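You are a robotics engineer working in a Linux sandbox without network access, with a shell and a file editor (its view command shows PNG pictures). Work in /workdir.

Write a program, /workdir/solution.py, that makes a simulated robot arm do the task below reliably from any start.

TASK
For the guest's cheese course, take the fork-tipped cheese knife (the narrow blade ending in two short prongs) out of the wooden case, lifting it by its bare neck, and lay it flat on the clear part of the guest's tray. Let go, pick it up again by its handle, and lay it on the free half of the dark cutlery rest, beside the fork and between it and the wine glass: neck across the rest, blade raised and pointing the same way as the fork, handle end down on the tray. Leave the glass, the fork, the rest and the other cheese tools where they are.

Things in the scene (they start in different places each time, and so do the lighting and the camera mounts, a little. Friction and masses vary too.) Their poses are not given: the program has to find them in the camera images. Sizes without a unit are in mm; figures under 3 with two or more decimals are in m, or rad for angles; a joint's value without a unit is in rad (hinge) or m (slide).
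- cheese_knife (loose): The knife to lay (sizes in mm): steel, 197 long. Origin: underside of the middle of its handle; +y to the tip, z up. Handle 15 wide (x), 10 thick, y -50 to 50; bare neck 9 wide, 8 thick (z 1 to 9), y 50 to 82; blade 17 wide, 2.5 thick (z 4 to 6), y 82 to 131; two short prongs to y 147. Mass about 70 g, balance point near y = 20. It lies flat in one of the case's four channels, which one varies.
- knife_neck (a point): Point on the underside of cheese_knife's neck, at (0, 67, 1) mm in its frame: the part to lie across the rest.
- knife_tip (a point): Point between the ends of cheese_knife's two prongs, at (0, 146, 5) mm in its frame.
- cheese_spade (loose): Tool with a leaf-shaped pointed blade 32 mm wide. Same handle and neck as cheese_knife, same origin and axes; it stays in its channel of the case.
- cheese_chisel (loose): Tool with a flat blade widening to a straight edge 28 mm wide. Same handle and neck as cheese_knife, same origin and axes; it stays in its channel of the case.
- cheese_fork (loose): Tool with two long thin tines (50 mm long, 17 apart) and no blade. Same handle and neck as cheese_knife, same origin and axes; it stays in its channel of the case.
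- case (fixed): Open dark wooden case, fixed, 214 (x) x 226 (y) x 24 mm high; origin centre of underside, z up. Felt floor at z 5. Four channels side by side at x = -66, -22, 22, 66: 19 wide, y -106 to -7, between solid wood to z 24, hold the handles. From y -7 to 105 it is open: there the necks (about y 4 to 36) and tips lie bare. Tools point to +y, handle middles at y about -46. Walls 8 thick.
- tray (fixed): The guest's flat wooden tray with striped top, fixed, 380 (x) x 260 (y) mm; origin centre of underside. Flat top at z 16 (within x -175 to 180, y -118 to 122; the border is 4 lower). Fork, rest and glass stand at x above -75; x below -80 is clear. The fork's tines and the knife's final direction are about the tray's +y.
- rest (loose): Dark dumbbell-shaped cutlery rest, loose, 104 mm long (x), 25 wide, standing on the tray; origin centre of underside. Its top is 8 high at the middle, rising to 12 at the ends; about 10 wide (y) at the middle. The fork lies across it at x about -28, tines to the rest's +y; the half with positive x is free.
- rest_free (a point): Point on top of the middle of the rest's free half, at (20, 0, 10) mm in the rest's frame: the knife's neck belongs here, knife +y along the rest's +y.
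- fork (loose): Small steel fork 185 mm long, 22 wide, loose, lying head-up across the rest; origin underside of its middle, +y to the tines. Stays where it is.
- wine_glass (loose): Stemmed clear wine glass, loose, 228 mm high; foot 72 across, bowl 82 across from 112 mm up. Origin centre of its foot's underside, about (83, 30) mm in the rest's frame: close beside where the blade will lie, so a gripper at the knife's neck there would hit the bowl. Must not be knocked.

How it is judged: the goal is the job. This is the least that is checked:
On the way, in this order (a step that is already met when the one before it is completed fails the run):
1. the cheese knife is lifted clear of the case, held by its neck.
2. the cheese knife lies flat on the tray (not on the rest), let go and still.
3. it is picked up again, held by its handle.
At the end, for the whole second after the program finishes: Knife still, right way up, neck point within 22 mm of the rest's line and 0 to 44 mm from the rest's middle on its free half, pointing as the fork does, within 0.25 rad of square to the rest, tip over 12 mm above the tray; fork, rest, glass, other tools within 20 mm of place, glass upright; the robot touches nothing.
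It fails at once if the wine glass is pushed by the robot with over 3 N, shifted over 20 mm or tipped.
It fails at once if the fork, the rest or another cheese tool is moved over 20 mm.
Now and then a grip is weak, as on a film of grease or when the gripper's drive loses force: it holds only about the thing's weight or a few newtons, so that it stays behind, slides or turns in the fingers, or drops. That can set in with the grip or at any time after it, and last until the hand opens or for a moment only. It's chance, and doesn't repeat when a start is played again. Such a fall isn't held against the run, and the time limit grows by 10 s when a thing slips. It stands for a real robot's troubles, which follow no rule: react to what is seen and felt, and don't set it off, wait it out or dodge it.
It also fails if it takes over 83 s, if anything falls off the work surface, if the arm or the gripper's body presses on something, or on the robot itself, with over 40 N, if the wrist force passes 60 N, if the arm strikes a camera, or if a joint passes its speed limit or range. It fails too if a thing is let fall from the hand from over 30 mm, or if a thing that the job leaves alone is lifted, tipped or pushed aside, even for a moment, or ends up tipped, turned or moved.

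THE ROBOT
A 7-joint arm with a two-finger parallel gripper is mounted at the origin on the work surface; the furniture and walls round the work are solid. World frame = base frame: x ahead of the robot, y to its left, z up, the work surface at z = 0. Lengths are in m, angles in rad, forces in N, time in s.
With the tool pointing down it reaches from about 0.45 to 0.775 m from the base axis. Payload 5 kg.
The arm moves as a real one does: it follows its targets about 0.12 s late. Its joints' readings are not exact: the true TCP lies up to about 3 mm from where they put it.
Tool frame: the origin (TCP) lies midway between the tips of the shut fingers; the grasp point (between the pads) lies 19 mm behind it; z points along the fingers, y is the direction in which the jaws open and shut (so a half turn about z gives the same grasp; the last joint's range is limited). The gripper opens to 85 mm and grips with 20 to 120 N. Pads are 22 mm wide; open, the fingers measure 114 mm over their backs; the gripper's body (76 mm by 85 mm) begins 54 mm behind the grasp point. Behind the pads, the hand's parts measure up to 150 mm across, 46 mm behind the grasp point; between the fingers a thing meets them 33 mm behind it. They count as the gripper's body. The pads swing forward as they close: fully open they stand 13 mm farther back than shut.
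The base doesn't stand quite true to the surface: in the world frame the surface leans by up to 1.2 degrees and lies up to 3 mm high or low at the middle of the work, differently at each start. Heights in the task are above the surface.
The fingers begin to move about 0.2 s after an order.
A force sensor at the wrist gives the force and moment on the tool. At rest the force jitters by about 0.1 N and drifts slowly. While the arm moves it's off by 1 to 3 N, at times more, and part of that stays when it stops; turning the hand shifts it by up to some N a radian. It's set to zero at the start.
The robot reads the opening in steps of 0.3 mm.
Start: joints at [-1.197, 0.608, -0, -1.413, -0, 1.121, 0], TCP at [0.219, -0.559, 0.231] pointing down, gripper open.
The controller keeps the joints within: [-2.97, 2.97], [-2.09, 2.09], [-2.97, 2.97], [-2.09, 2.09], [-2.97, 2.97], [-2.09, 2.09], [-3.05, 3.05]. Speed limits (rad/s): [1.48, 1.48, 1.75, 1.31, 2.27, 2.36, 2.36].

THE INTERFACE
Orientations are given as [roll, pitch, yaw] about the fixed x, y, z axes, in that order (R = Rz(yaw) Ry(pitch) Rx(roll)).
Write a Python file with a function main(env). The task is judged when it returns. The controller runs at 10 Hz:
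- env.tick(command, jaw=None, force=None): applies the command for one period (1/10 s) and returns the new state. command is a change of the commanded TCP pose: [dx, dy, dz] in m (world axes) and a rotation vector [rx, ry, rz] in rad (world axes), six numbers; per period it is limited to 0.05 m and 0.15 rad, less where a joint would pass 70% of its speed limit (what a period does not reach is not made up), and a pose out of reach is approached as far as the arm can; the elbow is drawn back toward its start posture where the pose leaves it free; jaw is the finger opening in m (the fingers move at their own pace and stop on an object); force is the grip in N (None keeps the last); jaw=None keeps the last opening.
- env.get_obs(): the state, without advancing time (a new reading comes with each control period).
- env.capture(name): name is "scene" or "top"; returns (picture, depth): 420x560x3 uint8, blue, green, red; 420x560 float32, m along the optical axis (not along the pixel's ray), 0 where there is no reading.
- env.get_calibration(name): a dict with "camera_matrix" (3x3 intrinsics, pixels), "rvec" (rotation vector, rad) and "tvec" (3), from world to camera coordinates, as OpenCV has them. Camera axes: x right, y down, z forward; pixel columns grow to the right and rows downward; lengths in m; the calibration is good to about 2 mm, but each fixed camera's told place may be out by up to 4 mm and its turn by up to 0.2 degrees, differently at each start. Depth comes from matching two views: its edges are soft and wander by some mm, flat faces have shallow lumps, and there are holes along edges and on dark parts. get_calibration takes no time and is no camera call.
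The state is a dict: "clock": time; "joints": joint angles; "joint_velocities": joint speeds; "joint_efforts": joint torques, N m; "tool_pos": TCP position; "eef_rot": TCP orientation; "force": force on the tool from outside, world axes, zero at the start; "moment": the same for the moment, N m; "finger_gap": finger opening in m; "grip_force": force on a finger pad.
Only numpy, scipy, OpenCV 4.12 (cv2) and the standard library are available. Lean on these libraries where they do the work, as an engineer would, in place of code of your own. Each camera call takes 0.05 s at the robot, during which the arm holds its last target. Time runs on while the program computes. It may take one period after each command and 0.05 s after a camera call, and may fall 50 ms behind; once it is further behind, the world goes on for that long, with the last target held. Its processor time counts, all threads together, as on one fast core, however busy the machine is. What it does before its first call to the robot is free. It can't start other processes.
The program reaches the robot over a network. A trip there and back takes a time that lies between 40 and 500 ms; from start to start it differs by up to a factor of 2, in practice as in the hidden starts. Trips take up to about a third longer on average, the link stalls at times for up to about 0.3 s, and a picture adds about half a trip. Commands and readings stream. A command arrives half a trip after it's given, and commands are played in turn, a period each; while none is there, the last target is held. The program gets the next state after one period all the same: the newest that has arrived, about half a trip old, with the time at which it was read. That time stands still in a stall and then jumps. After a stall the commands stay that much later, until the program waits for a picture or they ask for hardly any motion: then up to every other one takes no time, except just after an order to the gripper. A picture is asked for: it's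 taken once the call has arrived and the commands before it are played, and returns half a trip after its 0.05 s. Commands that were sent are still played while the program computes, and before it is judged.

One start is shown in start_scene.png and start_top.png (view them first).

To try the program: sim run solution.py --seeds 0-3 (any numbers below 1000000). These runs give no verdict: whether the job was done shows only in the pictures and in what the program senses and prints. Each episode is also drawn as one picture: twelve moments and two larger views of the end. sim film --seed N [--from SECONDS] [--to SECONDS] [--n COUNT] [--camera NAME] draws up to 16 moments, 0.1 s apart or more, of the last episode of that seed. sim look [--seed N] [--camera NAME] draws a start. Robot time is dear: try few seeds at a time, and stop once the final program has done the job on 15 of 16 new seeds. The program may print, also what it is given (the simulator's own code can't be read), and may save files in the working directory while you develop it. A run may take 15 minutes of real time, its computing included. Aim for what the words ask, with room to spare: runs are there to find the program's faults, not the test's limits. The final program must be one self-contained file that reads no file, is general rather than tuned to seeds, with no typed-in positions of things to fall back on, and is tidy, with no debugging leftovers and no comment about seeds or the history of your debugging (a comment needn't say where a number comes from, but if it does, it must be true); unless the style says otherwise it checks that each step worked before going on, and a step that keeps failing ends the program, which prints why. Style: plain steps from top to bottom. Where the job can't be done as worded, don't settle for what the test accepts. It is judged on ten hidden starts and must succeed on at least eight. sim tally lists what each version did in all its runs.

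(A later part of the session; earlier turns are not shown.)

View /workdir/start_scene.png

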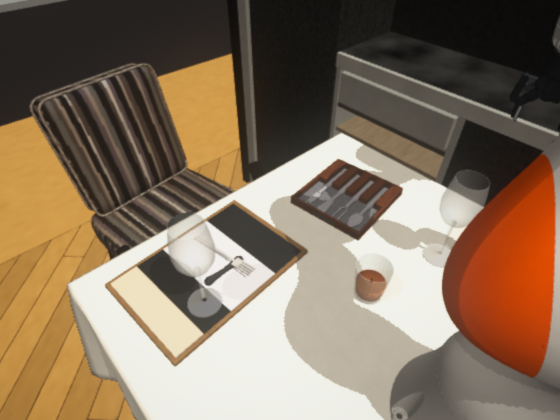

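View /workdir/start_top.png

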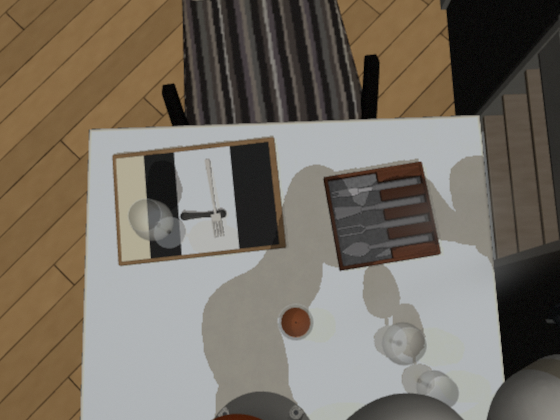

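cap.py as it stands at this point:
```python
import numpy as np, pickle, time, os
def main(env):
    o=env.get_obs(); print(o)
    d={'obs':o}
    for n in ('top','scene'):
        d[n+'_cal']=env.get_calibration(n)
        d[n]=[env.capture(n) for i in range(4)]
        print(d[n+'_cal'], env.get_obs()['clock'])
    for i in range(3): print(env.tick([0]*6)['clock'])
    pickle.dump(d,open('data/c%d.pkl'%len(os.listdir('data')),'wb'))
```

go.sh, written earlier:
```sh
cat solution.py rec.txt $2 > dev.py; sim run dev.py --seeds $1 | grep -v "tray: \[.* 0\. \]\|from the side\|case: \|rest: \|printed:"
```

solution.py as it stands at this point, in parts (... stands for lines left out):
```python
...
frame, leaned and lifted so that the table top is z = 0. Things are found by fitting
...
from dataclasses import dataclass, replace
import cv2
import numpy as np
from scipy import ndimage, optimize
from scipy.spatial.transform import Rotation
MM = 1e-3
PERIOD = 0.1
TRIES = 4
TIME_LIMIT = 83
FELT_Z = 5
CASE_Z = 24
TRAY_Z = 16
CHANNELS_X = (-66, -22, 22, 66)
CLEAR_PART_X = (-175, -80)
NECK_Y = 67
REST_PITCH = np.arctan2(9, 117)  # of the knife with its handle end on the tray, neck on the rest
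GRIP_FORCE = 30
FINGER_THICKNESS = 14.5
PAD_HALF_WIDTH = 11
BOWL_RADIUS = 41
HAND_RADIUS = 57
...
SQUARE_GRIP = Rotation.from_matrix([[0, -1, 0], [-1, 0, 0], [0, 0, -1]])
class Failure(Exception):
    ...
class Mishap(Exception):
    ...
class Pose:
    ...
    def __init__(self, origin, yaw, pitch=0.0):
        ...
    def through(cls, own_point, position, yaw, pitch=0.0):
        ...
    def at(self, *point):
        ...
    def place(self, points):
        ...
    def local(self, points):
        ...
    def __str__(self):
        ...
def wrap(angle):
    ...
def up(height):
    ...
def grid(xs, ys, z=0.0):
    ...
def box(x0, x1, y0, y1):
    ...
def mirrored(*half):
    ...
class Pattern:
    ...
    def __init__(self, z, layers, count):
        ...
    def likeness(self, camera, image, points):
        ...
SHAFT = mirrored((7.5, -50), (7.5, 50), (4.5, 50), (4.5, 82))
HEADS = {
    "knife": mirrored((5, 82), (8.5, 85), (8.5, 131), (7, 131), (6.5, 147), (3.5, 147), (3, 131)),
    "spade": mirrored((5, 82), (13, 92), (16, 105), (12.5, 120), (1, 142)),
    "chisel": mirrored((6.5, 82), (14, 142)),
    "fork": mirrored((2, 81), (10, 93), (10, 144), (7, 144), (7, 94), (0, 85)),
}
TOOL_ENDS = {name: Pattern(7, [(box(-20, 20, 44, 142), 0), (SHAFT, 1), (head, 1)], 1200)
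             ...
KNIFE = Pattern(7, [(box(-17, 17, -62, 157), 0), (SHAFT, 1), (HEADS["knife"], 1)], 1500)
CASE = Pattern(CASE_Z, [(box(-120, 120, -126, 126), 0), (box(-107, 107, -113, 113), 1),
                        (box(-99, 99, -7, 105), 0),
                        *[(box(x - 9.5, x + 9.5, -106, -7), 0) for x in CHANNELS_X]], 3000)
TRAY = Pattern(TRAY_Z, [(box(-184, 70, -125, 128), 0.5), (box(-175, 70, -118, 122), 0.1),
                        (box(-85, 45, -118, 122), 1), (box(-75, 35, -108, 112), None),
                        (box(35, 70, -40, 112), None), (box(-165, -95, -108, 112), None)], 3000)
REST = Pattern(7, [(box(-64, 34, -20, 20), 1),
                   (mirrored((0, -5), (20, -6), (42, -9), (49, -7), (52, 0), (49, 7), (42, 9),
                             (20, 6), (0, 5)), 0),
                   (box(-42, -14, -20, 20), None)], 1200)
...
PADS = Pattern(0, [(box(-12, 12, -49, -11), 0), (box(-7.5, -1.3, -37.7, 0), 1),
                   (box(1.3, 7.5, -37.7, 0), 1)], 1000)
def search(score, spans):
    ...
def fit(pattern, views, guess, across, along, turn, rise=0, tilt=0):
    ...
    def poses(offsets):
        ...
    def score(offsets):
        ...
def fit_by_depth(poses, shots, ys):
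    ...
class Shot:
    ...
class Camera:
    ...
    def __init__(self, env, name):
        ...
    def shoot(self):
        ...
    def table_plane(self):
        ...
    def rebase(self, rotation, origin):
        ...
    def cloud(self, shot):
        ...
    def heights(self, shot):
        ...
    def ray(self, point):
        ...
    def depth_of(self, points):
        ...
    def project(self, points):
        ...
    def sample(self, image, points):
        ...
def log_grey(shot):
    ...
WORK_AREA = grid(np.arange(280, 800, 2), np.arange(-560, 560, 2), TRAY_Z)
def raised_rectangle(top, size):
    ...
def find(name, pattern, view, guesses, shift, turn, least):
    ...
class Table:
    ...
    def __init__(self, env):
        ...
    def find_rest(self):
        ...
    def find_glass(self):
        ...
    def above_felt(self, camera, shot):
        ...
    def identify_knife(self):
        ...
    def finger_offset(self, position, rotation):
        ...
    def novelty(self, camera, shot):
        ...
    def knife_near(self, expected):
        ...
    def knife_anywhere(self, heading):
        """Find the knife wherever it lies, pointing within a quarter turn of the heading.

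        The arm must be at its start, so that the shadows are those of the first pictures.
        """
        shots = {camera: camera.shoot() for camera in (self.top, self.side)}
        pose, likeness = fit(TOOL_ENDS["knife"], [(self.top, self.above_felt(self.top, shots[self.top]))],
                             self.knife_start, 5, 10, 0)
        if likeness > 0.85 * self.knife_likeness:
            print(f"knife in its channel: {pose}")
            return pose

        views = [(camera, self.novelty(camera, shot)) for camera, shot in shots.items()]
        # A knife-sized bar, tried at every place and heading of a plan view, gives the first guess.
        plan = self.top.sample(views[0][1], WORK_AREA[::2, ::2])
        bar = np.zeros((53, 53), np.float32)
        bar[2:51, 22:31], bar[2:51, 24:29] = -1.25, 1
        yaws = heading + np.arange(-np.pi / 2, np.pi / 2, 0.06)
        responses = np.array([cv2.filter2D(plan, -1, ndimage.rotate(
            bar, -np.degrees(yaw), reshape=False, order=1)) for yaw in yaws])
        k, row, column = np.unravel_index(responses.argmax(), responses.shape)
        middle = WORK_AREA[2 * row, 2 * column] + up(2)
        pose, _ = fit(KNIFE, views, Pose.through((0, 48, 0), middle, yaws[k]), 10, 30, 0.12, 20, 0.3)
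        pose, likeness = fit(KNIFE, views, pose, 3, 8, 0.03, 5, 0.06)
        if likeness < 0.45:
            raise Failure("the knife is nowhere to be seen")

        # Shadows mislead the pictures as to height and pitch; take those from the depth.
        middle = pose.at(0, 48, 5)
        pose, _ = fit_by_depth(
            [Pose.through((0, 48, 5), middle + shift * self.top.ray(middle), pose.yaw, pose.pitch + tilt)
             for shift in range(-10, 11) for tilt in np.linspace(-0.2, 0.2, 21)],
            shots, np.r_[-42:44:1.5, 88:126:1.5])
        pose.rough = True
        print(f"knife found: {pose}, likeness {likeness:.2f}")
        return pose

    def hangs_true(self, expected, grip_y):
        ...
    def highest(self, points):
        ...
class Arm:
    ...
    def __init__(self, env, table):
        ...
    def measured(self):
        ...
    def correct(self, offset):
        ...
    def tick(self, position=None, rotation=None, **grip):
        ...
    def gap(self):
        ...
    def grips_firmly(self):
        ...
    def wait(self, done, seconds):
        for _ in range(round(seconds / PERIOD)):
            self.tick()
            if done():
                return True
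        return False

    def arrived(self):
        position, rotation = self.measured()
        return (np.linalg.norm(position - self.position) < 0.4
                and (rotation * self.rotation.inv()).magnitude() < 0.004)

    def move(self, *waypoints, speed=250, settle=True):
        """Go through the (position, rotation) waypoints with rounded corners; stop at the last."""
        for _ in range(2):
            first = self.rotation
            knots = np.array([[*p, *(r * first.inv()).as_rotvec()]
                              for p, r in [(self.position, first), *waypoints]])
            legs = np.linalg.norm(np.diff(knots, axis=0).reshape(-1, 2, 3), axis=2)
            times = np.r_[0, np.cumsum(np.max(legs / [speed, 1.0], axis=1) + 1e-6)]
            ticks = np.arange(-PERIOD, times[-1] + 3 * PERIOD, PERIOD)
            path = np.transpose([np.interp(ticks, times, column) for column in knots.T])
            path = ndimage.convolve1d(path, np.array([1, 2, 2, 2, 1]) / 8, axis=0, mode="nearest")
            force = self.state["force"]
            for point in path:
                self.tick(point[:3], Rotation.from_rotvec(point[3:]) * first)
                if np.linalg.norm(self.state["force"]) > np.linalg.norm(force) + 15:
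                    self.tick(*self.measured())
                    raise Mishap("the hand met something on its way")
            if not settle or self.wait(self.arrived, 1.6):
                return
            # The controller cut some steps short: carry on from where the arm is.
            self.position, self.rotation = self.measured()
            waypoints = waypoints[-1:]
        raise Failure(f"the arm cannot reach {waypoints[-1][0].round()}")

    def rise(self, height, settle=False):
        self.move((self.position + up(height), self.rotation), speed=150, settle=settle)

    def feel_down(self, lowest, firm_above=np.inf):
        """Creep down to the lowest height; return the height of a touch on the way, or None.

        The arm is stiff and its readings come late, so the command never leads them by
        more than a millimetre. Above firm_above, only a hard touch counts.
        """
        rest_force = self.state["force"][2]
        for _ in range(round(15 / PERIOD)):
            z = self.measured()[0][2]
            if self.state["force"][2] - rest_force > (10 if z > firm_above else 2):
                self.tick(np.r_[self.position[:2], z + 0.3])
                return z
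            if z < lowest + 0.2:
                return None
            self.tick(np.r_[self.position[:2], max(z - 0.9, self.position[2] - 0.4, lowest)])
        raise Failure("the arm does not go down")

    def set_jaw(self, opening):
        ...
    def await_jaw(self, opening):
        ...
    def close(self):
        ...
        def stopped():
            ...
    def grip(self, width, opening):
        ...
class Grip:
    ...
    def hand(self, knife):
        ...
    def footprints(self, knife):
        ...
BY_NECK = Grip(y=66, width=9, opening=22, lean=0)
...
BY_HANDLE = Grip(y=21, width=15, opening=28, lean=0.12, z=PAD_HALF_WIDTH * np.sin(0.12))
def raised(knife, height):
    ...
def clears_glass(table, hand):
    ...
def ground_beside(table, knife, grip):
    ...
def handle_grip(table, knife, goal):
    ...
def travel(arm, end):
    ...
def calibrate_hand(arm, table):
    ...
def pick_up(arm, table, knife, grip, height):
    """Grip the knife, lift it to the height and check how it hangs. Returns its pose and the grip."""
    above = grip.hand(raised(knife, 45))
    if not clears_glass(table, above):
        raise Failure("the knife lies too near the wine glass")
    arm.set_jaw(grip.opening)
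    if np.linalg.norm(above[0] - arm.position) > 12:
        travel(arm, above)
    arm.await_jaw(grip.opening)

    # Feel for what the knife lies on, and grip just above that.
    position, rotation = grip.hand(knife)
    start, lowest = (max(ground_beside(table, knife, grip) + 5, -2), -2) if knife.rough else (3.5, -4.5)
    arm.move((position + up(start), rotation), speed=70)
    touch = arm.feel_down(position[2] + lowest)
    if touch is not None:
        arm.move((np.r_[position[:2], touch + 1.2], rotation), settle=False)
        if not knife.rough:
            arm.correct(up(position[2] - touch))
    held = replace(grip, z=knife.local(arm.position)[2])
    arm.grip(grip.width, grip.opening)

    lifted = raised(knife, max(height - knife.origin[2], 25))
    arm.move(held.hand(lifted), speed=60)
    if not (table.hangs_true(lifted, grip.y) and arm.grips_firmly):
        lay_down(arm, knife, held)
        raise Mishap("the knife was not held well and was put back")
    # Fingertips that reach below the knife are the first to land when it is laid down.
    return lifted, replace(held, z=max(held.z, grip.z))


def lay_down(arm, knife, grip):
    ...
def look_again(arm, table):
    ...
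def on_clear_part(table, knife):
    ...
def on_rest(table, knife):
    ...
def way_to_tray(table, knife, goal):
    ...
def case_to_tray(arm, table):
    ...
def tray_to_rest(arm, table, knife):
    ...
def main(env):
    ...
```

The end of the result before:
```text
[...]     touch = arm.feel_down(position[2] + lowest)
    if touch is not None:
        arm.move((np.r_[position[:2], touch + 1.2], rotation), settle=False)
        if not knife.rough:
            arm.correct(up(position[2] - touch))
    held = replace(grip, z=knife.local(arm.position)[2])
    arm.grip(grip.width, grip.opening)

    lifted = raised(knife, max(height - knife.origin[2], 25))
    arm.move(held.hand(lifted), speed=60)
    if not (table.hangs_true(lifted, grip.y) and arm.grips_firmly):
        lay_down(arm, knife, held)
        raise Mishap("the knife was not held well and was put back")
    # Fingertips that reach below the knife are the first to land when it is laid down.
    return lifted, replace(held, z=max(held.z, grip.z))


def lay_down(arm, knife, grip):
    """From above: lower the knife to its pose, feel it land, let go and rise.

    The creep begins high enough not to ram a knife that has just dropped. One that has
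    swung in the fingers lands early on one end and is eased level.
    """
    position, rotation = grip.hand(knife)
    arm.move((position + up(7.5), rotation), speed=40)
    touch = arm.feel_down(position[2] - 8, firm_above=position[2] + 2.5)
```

```bash
cd /workdir; python3 - <<'E'
s=open('solution.py').read()
def rep(a,b):
    global s
    assert a in s,a
    s=s.replace(a,b)
rep('''stop at the last."""
        for _ in range(2):''','''stop at the last."""
        force_limit = np.linalg.norm(self.state["force"]) + 15

        def arrived():
            position, rotation = self.measured()
            if np.linalg.norm(self.state["force"]) > force_limit:
                self.tick(position, rotation)
                raise Mishap("the hand met something on its way")
            return (np.linalg.norm(position - self.position) < 0.4
                    and (rotation * self.rotation.inv()).magnitude() < 0.004)

        for _ in range(2):''')
i=s.index("    def arrived(self):");j=s.index("    def move(self");s=s[:i]+s[j:]
rep('''            force = self.state["force"]
''','')
rep('''                if np.linalg.norm(self.state["force"]) > np.linalg.norm(force) + 15:
                    self.tick(*self.measured())
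                    raise Mishap("the hand met something on its way")
            if not settle or self.wait(self.arrived, 1.6):''','''                watch_force()
            if not settle or self.wait(arrived, 2.5):''')
rep('''        def arrived():
            position, rotation = self.measured()
            if np.linalg.norm(self.state["force"]) > force_limit:
                self.tick(position, rotation)
                raise Mishap("the hand met something on its way")
''','''        def watch_force():
            if np.linalg.norm(self.state["force"]) > force_limit:
                self.tick(*self.measured())
                raise Mishap("the hand met something on its way")

        def arrived():
            watch_force()
            position, rotation = self.measured()
''')
rep('''        force_limit = np.linalg.norm(self.state["force"]) + 15
''','''        force_limit = np.linalg.norm(self.state["force"]) + (15 if guarded else np.inf)
''')
rep("speed=250, settle=True):","speed=250, settle=True, guarded=True):")
rep("speed=150, settle=settle)","speed=150, settle=settle, guarded=False)")
rep("touch + 1.2], rotation), settle=False)","touch + 1.2], rotation), settle=False, guarded=False)")
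rep('''rounded corners; stop at the last."""''','''rounded corners; stop at the last.

        A move that backs away from a touch is not guarded, as late readings still show that touch.
        """''')
rep('''        pose, likeness = fit(TOOL_ENDS["knife"], [(self.top, self.above_felt(self.top, shots[self.top]))],
                             self.knife_start, 5, 10, 0)''','''        views = [(self.top, self.above_felt(self.top, shots[self.top]))]
        pose, likeness = fit(TOOL_ENDS["knife"], views, self.knife_start, 5, 10, 0)''')
open('solution.py','w').write(s)
E
sim run solution.py --seeds 100-107 | grep -v "tray: \[.* 0\. \]\|from the side\|case: \|printed:" | tee run1.txt
```

```text
seed 100: ran (48.03 s, 1.68 s of it while the program computed)
  peaks (forces smoothed over 0.04 s; joint_speed as a share of its limit): {'wrist_N': 16.45, 'joint_speed': 0.51}
    rest: [496.1 115.1  16. ] yaw 1.462 pitch 0.000, likeness 0.97
    knife in channel 2: [ 540.6 -347.3    5. ] yaw -0.226 pitch 0.000, likeness [0.8  0.57 0.92 0.74]
    fingers seen off by [-1.3 -7.5 -0.1], likeness 0.92
    gripped 7.8 mm with 33 N
    knife in hand: swung by 0.04, agreement 16
    knife on the tray: [575.3  -1.8  16. ] yaw 1.629 pitch 0.000, likeness 0.84
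    gripped 13.8 mm with 32 N
    knife in hand: swung by -0.06, agreement 19
    knife found: [562.9 126.7  20.3] yaw 1.463 pitch 0.075, likeness 0.83
    neck at (18.8, 1.5) on the rest, turned 0.00
    done
seed 101: ran (68.45 s, 2.21 s of it while the program computed)
  peaks (forces smoothed over 0.04 s; joint_speed as a share of its limit): {'wrist_N': 25.75, 'joint_speed': 0.49}
    rest: [477.4 118.   16. ] yaw 1.615 pitch 0.000, likeness 0.98
    knife in channel 2: [ 562.1 -353.7    5. ] yaw 0.047 pitch 0.000, likeness [0.74 0.82 0.92 0.59]
    fingers seen off by [ 1.2 -1.3  1.4], likeness 0.89
    gripped 7.8 mm with 33 N
    knife in hand: swung by -0.04, agreement 13
    the knife slipped out of the fingers
    knife found: [556.5 -10.2  15.2] yaw 2.030 pitch 0.008, likeness 0.88
    gripped 7.8 mm with 33 N
    knife in hand: swung by 0.00, agreement 34
    knife on the tray: [5.571e+02 5.000e-01 1.600e+01] yaw 1.636 pitch 0.000, likeness 0.84
    gripped 13.8 mm with 32 N
    knife in hand: swung by -0.04, agreement 23
    knife found: [544.3 139.3  20.5] yaw 1.614 pitch 0.065, likeness 0.80
    neck at (18.4, -1.1) on the rest, turned -0.00
    done
seed 102: ran (46.7 s, 1.67 s of it while the program computed)
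  peaks (forces smoothed over 0.04 s; joint_speed as a share of its limit): {'wrist_N': 16.57, 'joint_speed': 0.51}
    rest: [521.9  98.5  16. ] yaw 1.506 pitch 0.000, likeness 0.95
    knife in channel 3: [ 556.1 -342.6    5. ] yaw -0.100 pitch 0.000, likeness [0.82 0.55 0.75 0.93]
    fingers seen off by [4.2 1.2 0.8], likeness 0.89
    gripped 7.8 mm with 33 N
    knife in hand: swung by 0.00, agreement 20
    knife on the tray: [588.8  -6.4  16. ] yaw 1.594 pitch 0.000, likeness 0.88
    gripped 13.8 mm with 32 N
    knife in hand: swung by -0.02, agreement 28
    knife found: [587.6 111.6  19.6] yaw 1.504 pitch 0.083, likeness 0.84
    neck at (17.5, 2.0) on the rest, turned -0.00
    done
seed 103: ran (52.55 s, 1.5 s of it while the program computed)
  peaks (forces smoothed over 0.04 s; joint_speed as a share of its limit): {'wrist_N': 16.39, 'joint_speed': 0.52}
    rest: [534.3 118.   16. ] yaw 1.371 pitch 0.000, likeness 0.93
    knife in channel 3: [ 573.2 -343.1    5. ] yaw 0.181 pitch 0.000, likeness [0.54 0.73 0.81 0.93]
    fingers seen off by [ 0.6  6.4 -3.6], likeness 0.95
    gripped 7.8 mm with 33 N
    knife in hand: swung by -0.06, agreement 14
    knife on the tray: [592.9  10.5  16. ] yaw 1.558 pitch 0.000, likeness 0.84
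    gripped 13.8 mm with 32 N
    knife in hand: swung by 0.00, agreement 27
    knife found: [604.7 123.4  18.7] yaw 1.367 pitch 0.090, likeness 0.85
    neck at (19.6, -1.3) on the rest, turned -0.00
    done
seed 104: ran (66.05 s, 1.57 s of it while the program computed)
  peaks (forces smoothed over 0.04 s; joint_speed as a share of its limit): {'wrist_N': 19.04, 'joint_speed': 0.52}
    rest: [510.   97.6  16. ] yaw 1.554 pitch 0.000, likeness 0.98
    knife in channel 0: [ 452.7 -318.7    5. ] yaw -0.184 pitch 0.000, likeness [0.9  0.82 0.51 0.72]
    fingers seen off by [-4.5 -1.  -0.6], likeness 0.94
    gripped 8.9 mm with 2 N
    gripped 7.8 mm with 33 N
    knife in hand: swung by 0.24, agreement 21
    the knife was not held well and was put back
    knife in its channel: [ 452.4 -318.4    5. ] yaw -0.184 pitch 0.000
    gripped 7.8 mm with 33 N
    knife in hand: swung by -0.04, agreement 14
    knife on the tray: [582.5 -10.   16. ] yaw 1.581 pitch 0.000, likeness 0.88
    gripped 13.8 mm with 32 N
    knife in hand: swung by -0.06, agreement 22
    knife found: [573.5 115.5  19. ] yaw 1.557 pitch 0.083, likeness 0.83
    neck at (18.8, 3.5) on the rest, turned 0.00
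    done
seed 105: ran (69.02 s, 2.22 s of it while the program computed)
  peaks (forces smoothed over 0.04 s; joint_speed as a share of its limit): {'wrist_N': 20.58, 'joint_speed': 0.51}
    rest: [526.6 133.9  16. ] yaw 1.455 pitch 0.000, likeness 0.96
    knife in channel 0: [ 455.2 -307.4    5. ] yaw 0.002 pitch 0.000, likeness [0.92 0.81 0.52 0.73]
    fingers seen off by [ 3.4  4.3 -0.4], likeness 0.94
    gripped 7.8 mm with 33 N
    knife in hand: swung by 0.04, agreement 14
    knife on the tray: [588.5   8.1  16. ] yaw 1.519 pitch 0.000, likeness 0.76
    gripped 13.8 mm with 32 N
    knife in hand: swung by -0.14, agreement 20
    the knife was not held well and was put back
    knife found: [589.    8.1  15.5] yaw 1.512 pitch 0.005, likeness 0.93
    neck at (-121.6, -9.5) on the rest, turned 0.06
    gripped 13.8 mm with 32 N
    knife in hand: swung by -0.10, agreement 20
    knife found: [594.1 145.   20.4] yaw 1.457 pitch 0.071, likeness 0.82
    neck at (18.7, 1.1) on the rest, turned 0.00
    done
seed 106: ran (49.96 s, 1.68 s of it while the program computed)
  peaks (forces smoothed over 0.04 s; joint_speed as a share of its limit): {'wrist_N': 15.85, 'joint_speed': 0.52}
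    rest: [498. 114.  16.] yaw 1.309 pitch 0.000, likeness 0.97
    knife in channel 0: [ 472.3 -366.8    5. ] yaw -0.018 pitch 0.000, likeness [0.77 0.76 0.57 0.61]
    fingers seen off by [-2.1 -5.4 -2.6], likeness 0.90
    gripped 8.1 mm with 28 N
    knife in hand: swung by -0.06, agreement 13
    knife on the tray: [556.7 -14.6  16. ] yaw 1.480 pitch 0.000, likeness 0.73
    gripped 13.8 mm with 32 N
    knife in hand: swung by -0.02, agreement 25
    knife found: [571.  114.8  20.1] yaw 1.322 pitch 0.079, likeness 0.73
    neck at (18.8, -3.6) on the rest, turned 0.01
    done
seed 107: ran (50.16 s, 1.62 s of it while the program computed)
  peaks (forces smoothed over 0.04 s; joint_speed as a share of its limit): {'wrist_N': 18.14, 'joint_speed': 0.51}
    rest: [513.7 120.9  16. ] yaw 1.576 pitch 0.000, likeness 0.98
    knife in channel 2: [ 546.4 -346.1    5. ] yaw 0.118 pitch 0.000, likeness [0.76 0.55 0.93 0.84]
    fingers seen off by [ 0.9 -4.2 -1.4], likeness 0.93
    gripped 7.8 mm with 33 N
    knife in hand: swung by 0.04, agreement 11
    knife on the tray: [589.2  -3.   16. ] yaw 1.645 pitch 0.000, likeness 0.91
    gripped 13.8 mm with 32 N
    knife in hand: swung by -0.02, agreement 27
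    knife found: [571.4 139.   19.3] yaw 1.586 pitch 0.081, likeness 0.73
    neck at (17.1, 8.9) on the rest, turned 0.01
    done
seed 100 drawn, picture: /workdir/pics/film_40_100.png
seed 101 drawn, picture: /workdir/pics/film_40_101.png
seed 102 drawn, picture: /workdir/pics/film_40_102.png
seed 103 drawn, picture: /workdir/pics/film_40_103.png
seed 104 drawn, picture: /workdir/pics/film_40_104.png
seed 105 drawn, picture: /workdir/pics/film_40_105.png
seed 106 drawn, picture: /workdir/pics/film_40_106.png
seed 107 drawn, picture: /workdir/pics/film_40_107.png
8 run
```

```bash
cd /workdir; cat > mont.py <<'E'
import cv2,sys,numpy as np
r=[]
for f in sys.argv[1:]:
    im=cv2.resize(cv2.imread(f)[810:1000,70:530],None,fx=2,fy=2,interpolation=cv2.INTER_CUBIC);cv2.putText(im,f[-7:-4],(5,25),0,.9,(0,0,255),2);r.append(im)
if len(r)%2:r.append(0*r[0])
cv2.imwrite('a.png',np.vstack([np.hstack(r[i:i+2]) for i in range(0,len(r),2)]))
E
python3 mont.py pics/film_40_*; bash go.sh 105-106
```

View /workdir/a.png

```text
seed 105: ran (48.12 s, 1.69 s of it while the program computed)
  peaks (forces smoothed over 0.04 s; joint_speed as a share of its limit): {'wrist_N': 16.93, 'joint_speed': 0.51}
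      1.7 knife in channel 0: [ 455.2 -307.4    5. ] yaw 0.002 pitch 0.000, likeness [0.92 0.81 0.52 0.73]
      5.1 fingers seen off by [ 3.3  4.3 -0.2], likeness 0.94
     12.3 gripped 7.8 mm with 33 N
     14.4 knife in hand: swung by -0.02, agreement 14
     26.7 knife on the tray: [588.7   8.1  16. ] yaw 1.519 pitch 0.000, likeness 0.76
     32.5 gripped 13.8 mm with 32 N
     34.3 knife in hand: swung by -0.04, agreement 20
     46.7 knife found: [595.3 144.9  21.1] yaw 1.449 pitch 0.068, likeness 0.84
     46.7 neck at (19.3, -0.1) on the rest, turned -0.01
     46.7 done
    tag 34601
seed 106: ran (50.34 s, 1.8 s of it while the program computed)
  peaks (forces smoothed over 0.04 s; joint_speed as a share of its limit): {'wrist_N': 17.25, 'joint_speed': 0.5}
      1.8 knife in channel 0: [ 472.3 -366.8    5. ] yaw -0.018 pitch 0.000, likeness [0.77 0.76 0.57 0.61]
      5.5 fingers seen off by [-2.2 -5.1 -2.4], likeness 0.90
     13.5 gripped 8.1 mm with 31 N
     15.4 knife in hand: swung by -0.04, agreement 13
     28.6 knife on the tray: [557.2 -14.9  16. ] yaw 1.478 pitch 0.000, likeness 0.73
     34.8 gripped 13.8 mm with 32 N
     36.7 knife in hand: swung by -0.02, agreement 25
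     48.9 knife found: [571.1 114.6  19.4] yaw 1.323 pitch 0.085, likeness 0.74
     48.9 neck at (18.6, -3.8) on the rest, turned 0.01
     48.9 done
    tag 104379
seed 105 drawn, picture: /workdir/pics/film_42_105.png
seed 106 drawn, picture: /workdir/pics/film_42_106.png
2 run
```

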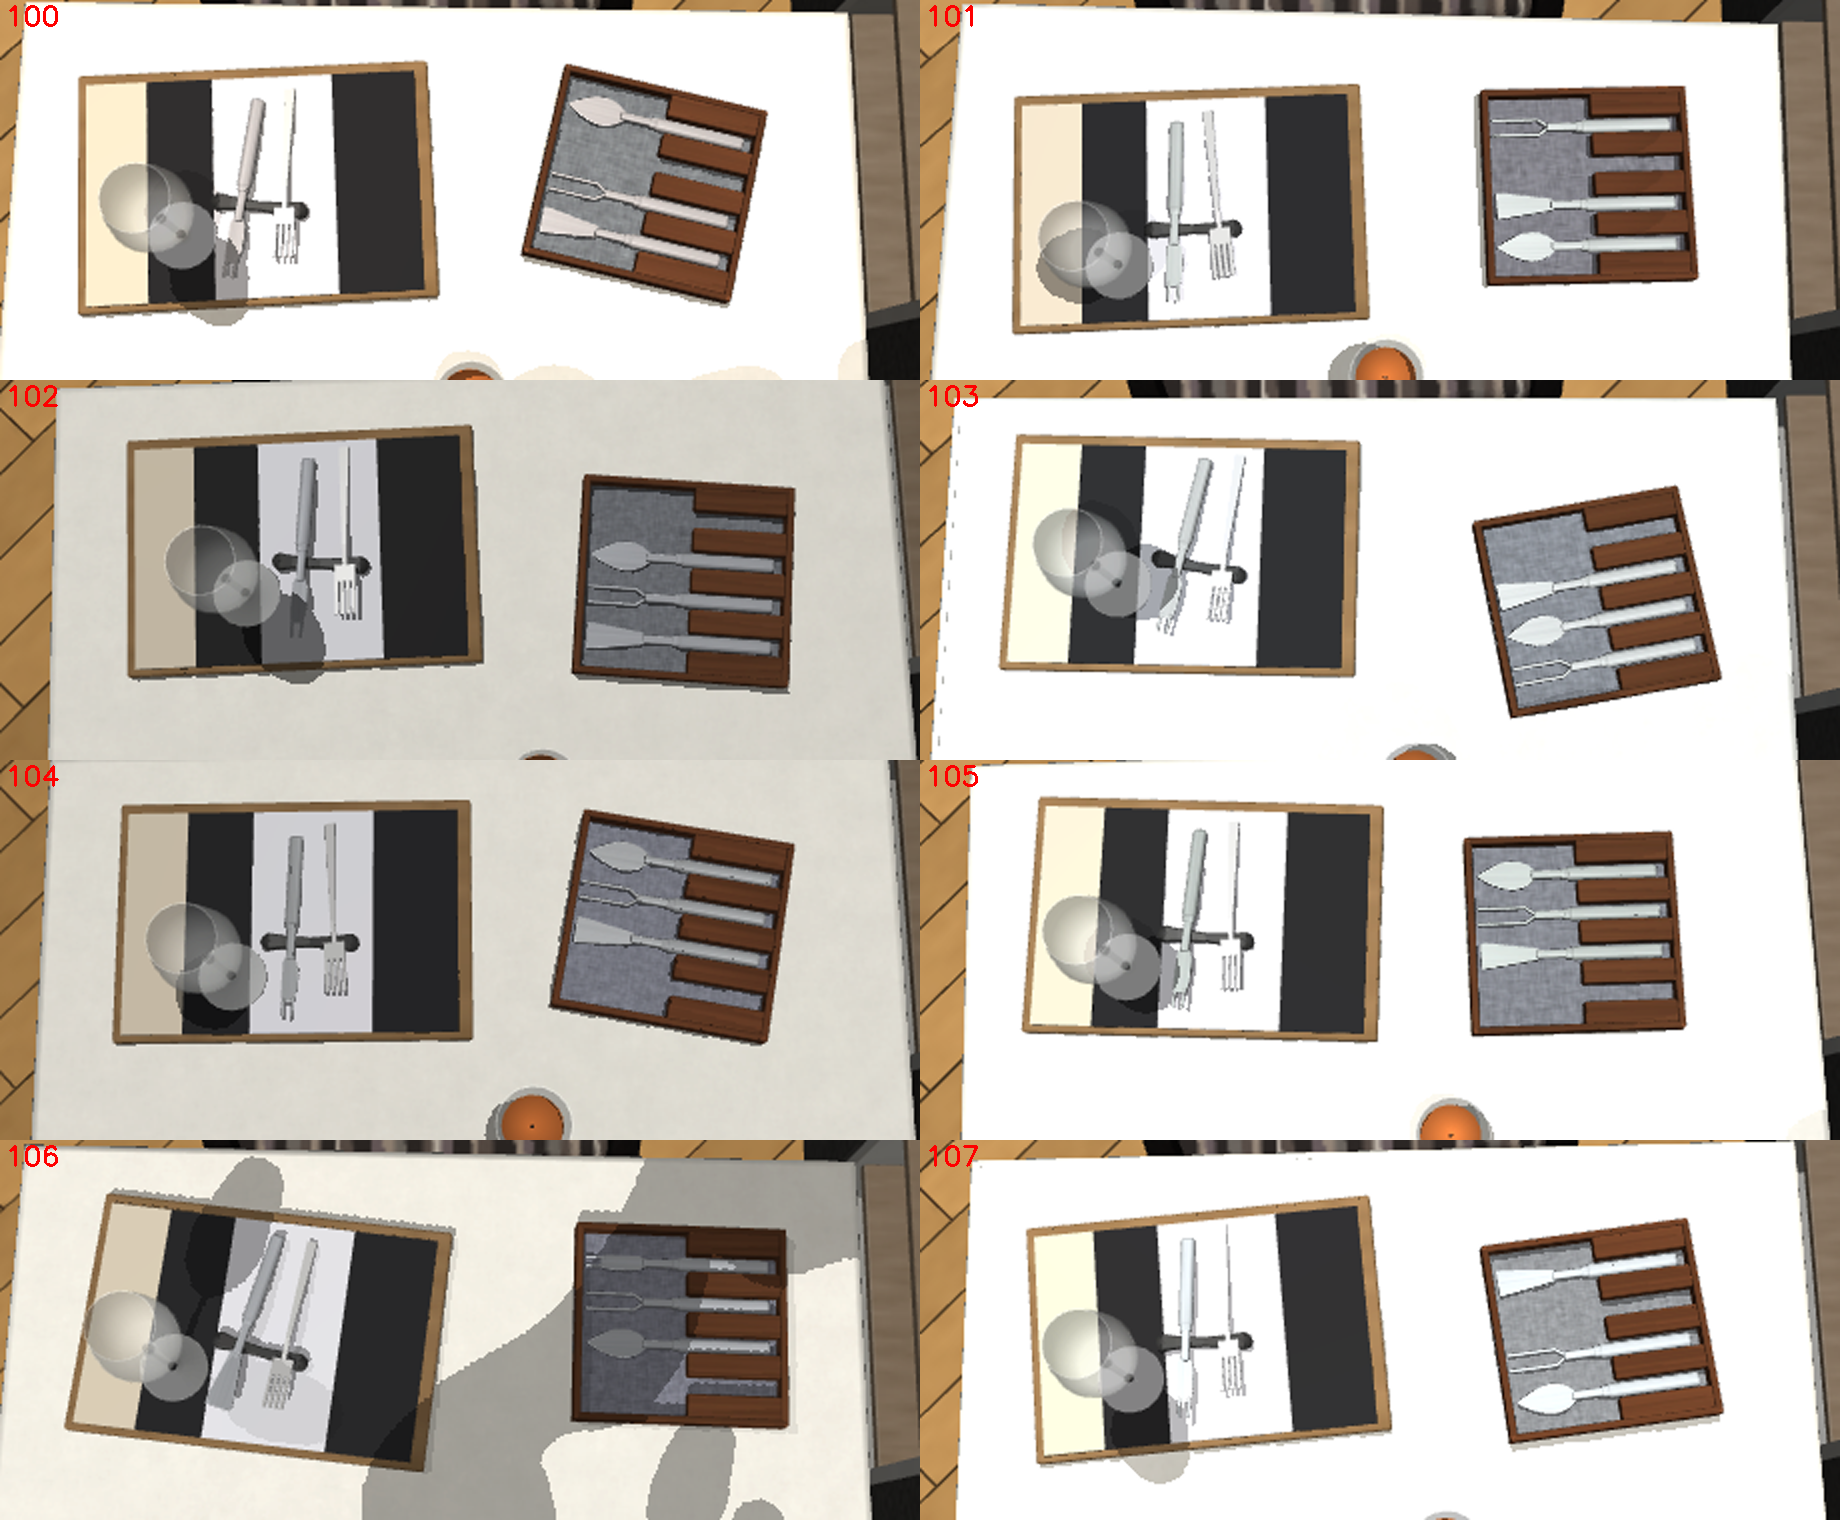

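```bash
cd /workdir; cat > cap.py <<'E'
import pickle
def main(env):
    d={}
    for n in ('top','scene'):
        d[n+'_cal']=env.get_calibration(n); d[n]=[env.capture(n)]
    pickle.dump(d,open('data/s%d.pkl'%(abs(d['top_cal']['tvec'][0])*1e7),'wb'))
E
sim run cap.py --seeds 200-229 | tail -1
cat > off3.py <<'E'
import pickle,glob,io,contextlib,numpy as np,cv2,solution as S
class Env:
    def __init__(s,d): s.d=d
    def get_calibration(s,n): return s.d[n+'_cal']
    def capture(s,n): return s.d[n][0]
def load():
    for f in ['data/r104379.pkl','data/r34601.pkl']+sorted(glob.glob('data/[cfs]*.pkl')):
        d=pickle.load(open(f,'rb'))
        if 'caps' in d: d={'top_cal':d['cal']['top'],'scene_cal':d['cal']['scene'],'top':[d['caps'][0][1]],'scene':[d['caps'][1][1]]}
        o=io.StringIO()
        try:
            with contextlib.redirect_stdout(o): t=S.Table(Env(d))
        except S.Failure as e: print(f,e,o.getvalue());continue
        yield f,t,o.getvalue()
if __name__=='__main__':
  ims=[]
  for i,(f,t,o) in enumerate(load()):
    L=o.splitlines();print(i,[l.split('likeness ')[1] for l in L],t.tray.local(t.rest.origin)[:2].round(),round(t.rest.yaw-t.tray.yaw,2),t.rest.local(np.r_[t.glass,16])[:2].round(),t.case.local(t.knife_start.origin)[:2].round(1))
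    im=t.top.sample(t.top.first.colour,t.case.place(S.grid(np.arange(-105,105,.8),np.arange(-15,113,.8),12)))
    im=cv2.convertScaleAbs(im,alpha=200/np.percentile(im,97));k=t.knife_start
    p=t.case.local(k.at(0,66,0));cv2.circle(im,(int((p[0]+105)/.8),int((p[1]+15)/.8)),20,(0,0,255),1);cv2.putText(im,str(i),(2,14),0,.5,(0,255,255));ims.append(im)
  ims+=[0*im]*(-len(ims)%7)
  cv2.imwrite('a.png',np.vstack([np.hstack(ims[i:i+7]) for i in range(0,len(ims),7)]))
E
python3 off3.py
```

View /workdir/a.png

```text
30 run
0 ['0.95', '0.81', '0.97', '0.97', '[0.77 0.76 0.57 0.61]'] [-5. 25.] -0.16 [82. 41.] [-62.1 -39. ]
1 ['0.98', '0.90', '0.98', '0.96', '[0.92 0.81 0.52 0.73]'] [-4. 25.] -0.06 [82. 37.] [-64.8 -49.2]
2 ['0.97', '0.93', '0.96', '0.98', '[0.92 0.82 0.73 0.51]'] [-9. 23.] 0.01 [81. 40.] [-65.3 -48.9]
3 ['0.97', '0.92', '0.98', '0.88', '[0.57 0.94 0.76 0.84]'] [-12.  34.] -0.17 [83. 36.] [-21.  -47.2]
4 ['0.97', '0.90', '0.98', '0.87', '[0.57 0.84 0.95 0.77]'] [ 4. 40.] -0.04 [81. 36.] [ 24.4 -48.6]
5 ['0.97', '0.94', '0.98', '0.97', '[0.71 0.48 0.91 0.81]'] [-12.  35.] -0.05 [79. 39.] [ 22.8 -46.9]
6 ['0.98', '0.95', '0.97', '0.97', '[0.81 0.7  0.51 0.9 ]'] [-19.  38.] -0.18 [80. 34.] [ 67.3 -49.7]
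7 ['0.98', '0.94', '0.97', '0.97', '[0.73 0.89 0.82 0.48]'] [-11.  39.] -0.15 [80. 40.] [-19.6 -47.7]
8 ['0.98', '0.92', '0.97', '0.96', '[0.89 0.5  0.7  0.81]'] [-12.  39.] -0.08 [81. 33.] [-64.7 -47.8]
9 ['0.97', '0.96', '0.98', '0.96', '[0.51 0.9  0.81 0.74]'] [-21.  37.] -0.09 [80. 37.] [-20.4 -49.5]
10 ['0.98', '0.91', '0.98', '0.95', '[0.5  0.73 0.82 0.9 ]'] [-5. 30.] -0.16 [82. 32.] [ 67.6 -49. ]
11 ['0.98', '0.92', '0.97', '0.94', '[0.74 0.51 0.92 0.82]'] [-14.  25.] -0.08 [79. 35.] [ 22.  -49.4]
12 ['0.98', '0.89', '0.98', '0.97', '[0.84 0.95 0.74 0.55]'] [ 2. 35.] -0.19 [81. 38.] [-19.9 -48.5]
13 ['0.97', '0.93', '0.98', '0.95', '[0.52 0.7  0.8  0.9 ]'] [-22.  37.] -0.0 [79. 34.] [ 65.4 -48.3]
14 ['0.97', '0.92', '0.98', '0.97', '[0.93 0.76 0.57 0.81]'] [-22.  28.] -0.05 [80. 35.] [-64.6 -48.7]
15 ['0.97', '0.96', '0.97', '0.99', '[0.51 0.92 0.76 0.83]'] [-11.  37.] -0.09 [78. 40.] [-20.2 -48.8]
16 ['0.94', '0.91', '0.97', '0.96', '[0.78 0.89 0.66 0.46]'] [-11.  38.] -0.19 [83. 41.] [-21.8 -52.9]
17 ['0.97', '0.89', '0.97', '0.98', '[0.54 0.91 0.74 0.82]'] [-7. 26.] -0.12 [83. 35.] [-21.3 -49.2]
18 ['0.96', '0.89', '0.95', '0.99', '[0.5  0.8  0.73 0.9 ]'] [-4. 19.] -0.04 [79. 34.] [ 66.7 -48.2]
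19 ['0.95', '0.88', '0.97', '0.97', '[0.91 0.81 0.55 0.73]'] [-13.  33.] -0.19 [78. 38.] [-65.4 -48.3]
20 ['0.97', '0.89', '0.97', '0.98', '[0.53 0.84 0.92 0.76]'] [ 4. 20.] -0.18 [84. 39.] [ 23.4 -49. ]
21 ['0.97', '0.88', '0.96', '0.99', '[0.78 0.83 0.93 0.57]'] [-5. 28.] -0.16 [81. 36.] [ 22.3 -48.3]
22 ['0.97', '0.91', '0.98', '0.98', '[0.57 0.83 0.93 0.71]'] [-20.  16.] -0.06 [82. 36.] [ 23.7 -47.9]
23 ['0.98', '0.88', '0.98', '0.97', '[0.76 0.92 0.84 0.56]'] [-10.  31.] -0.11 [84. 39.] [-20.9 -47.3]
24 ['0.95', '0.85', '0.98', '0.97', '[0.88 0.52 0.73 0.84]'] [-12.  30.] -0.05 [81. 40.] [-65.  -48.3]
25 ['0.96', '0.90', '0.97', '0.97', '[0.73 0.56 0.92 0.82]'] [-14.  35.] -0.17 [78. 36.] [ 23.3 -49.4]
26 ['0.97', '0.94', '0.98', '0.97', '[0.79 0.71 0.53 0.93]'] [-15.  23.] -0.05 [79. 36.] [ 65.9 -49. ]
27 ['0.97', '0.91', '0.98', '0.96', '[0.47 0.8  0.7  0.88]'] [-4. 18.] -0.06 [81. 41.] [ 68.2 -49. ]
28 ['0.97', '0.95', '0.98', '0.98', '[0.75 0.57 0.62 0.84]'] [-13.  32.] -0.04 [84. 42.] [ 23.6 -46.2]
data/s782541.pkl the knife is not recognised in the case tray: [542.2 150.1   0. ] yaw 1.554 pitch 0.000, likeness 0.96
tray from the side: [547.7 143.5   0. ] yaw 1.552 pitch 0.000, likeness 0.92
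case: [ 525.5 -301.4    0. ] yaw -0.132 pitch 0.000, likeness 0.97
rest: [503.  131.7  16. ] yaw 1.462 pitch 0.000, likeness 0.97
knife in channel 0: [ 455.7 -331.5    5. ] yaw -0.132 pitch 0.000, likeness [0.48 0.46 0.58 0.45]

29 ['0.97', '0.93', '0.86', '0.97', '[0.8  0.72 0.51 0.88]'] [-6. 23.] -0.04 [78. 41.] [ 67.1 -46.9]
30 ['0.97', '0.87', '0.97', '0.98', '[0.52 0.92 0.76 0.82]'] [-1. 19.] 0.01 [81. 41.] [-21.4 -49.1]
31 ['0.97', '0.96', '0.97', '0.98', '[0.95 0.75 0.59 0.83]'] [-17.  16.] -0.12 [76. 39.] [-64.1 -47.2]
32 ['0.96', '0.95', '0.97', '0.97', '[0.9  0.8  0.56 0.72]'] [-19.  30.] -0.12 [82. 34.] [-64.6 -48.9]
33 ['0.97', '0.89', '0.98', '0.98', '[0.91 0.83 0.5  0.75]'] [-3. 22.] -0.06 [82. 39.] [-65.8 -47.9]
34 ['0.97', '0.91', '0.97', '0.97', '[0.82 0.74 0.93 0.56]'] [ 0. 39.] -0.18 [78. 37.] [ 24.1 -47.1]
35 ['0.97', '0.90', '0.96', '0.98', '[0.82 0.73 0.5  0.91]'] [ 3. 26.] -0.1 [79. 35.] [ 68.1 -48. ]
36 ['0.97', '0.92', '0.98', '0.98', '[0.93 0.56 0.82 0.72]'] [ 3. 31.] -0.04 [79. 37.] [-65.8 -46.5]
37 ['0.97', '0.91', '0.97', '0.98', '[0.53 0.8  0.71 0.92]'] [-9. 25.] 0.0 [80. 36.] [ 66.3 -49.6]
38 ['0.97', '0.89', '0.97', '0.96', '[0.53 0.74 0.91 0.81]'] [-10.  26.] -0.13 [77. 37.] [ 22.8 -49. ]
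39 ['0.98', '0.88', '0.98', '0.98', '[0.82 0.55 0.91 0.72]'] [-3. 16.] -0.15 [83. 37.] [ 22.7 -48. ]
40 ['0.97', '0.94', '0.96', '0.96', '[0.79 0.91 0.71 0.53]'] [-22.  24.] -0.05 [76. 32.] [-21.1 -48.4]
```

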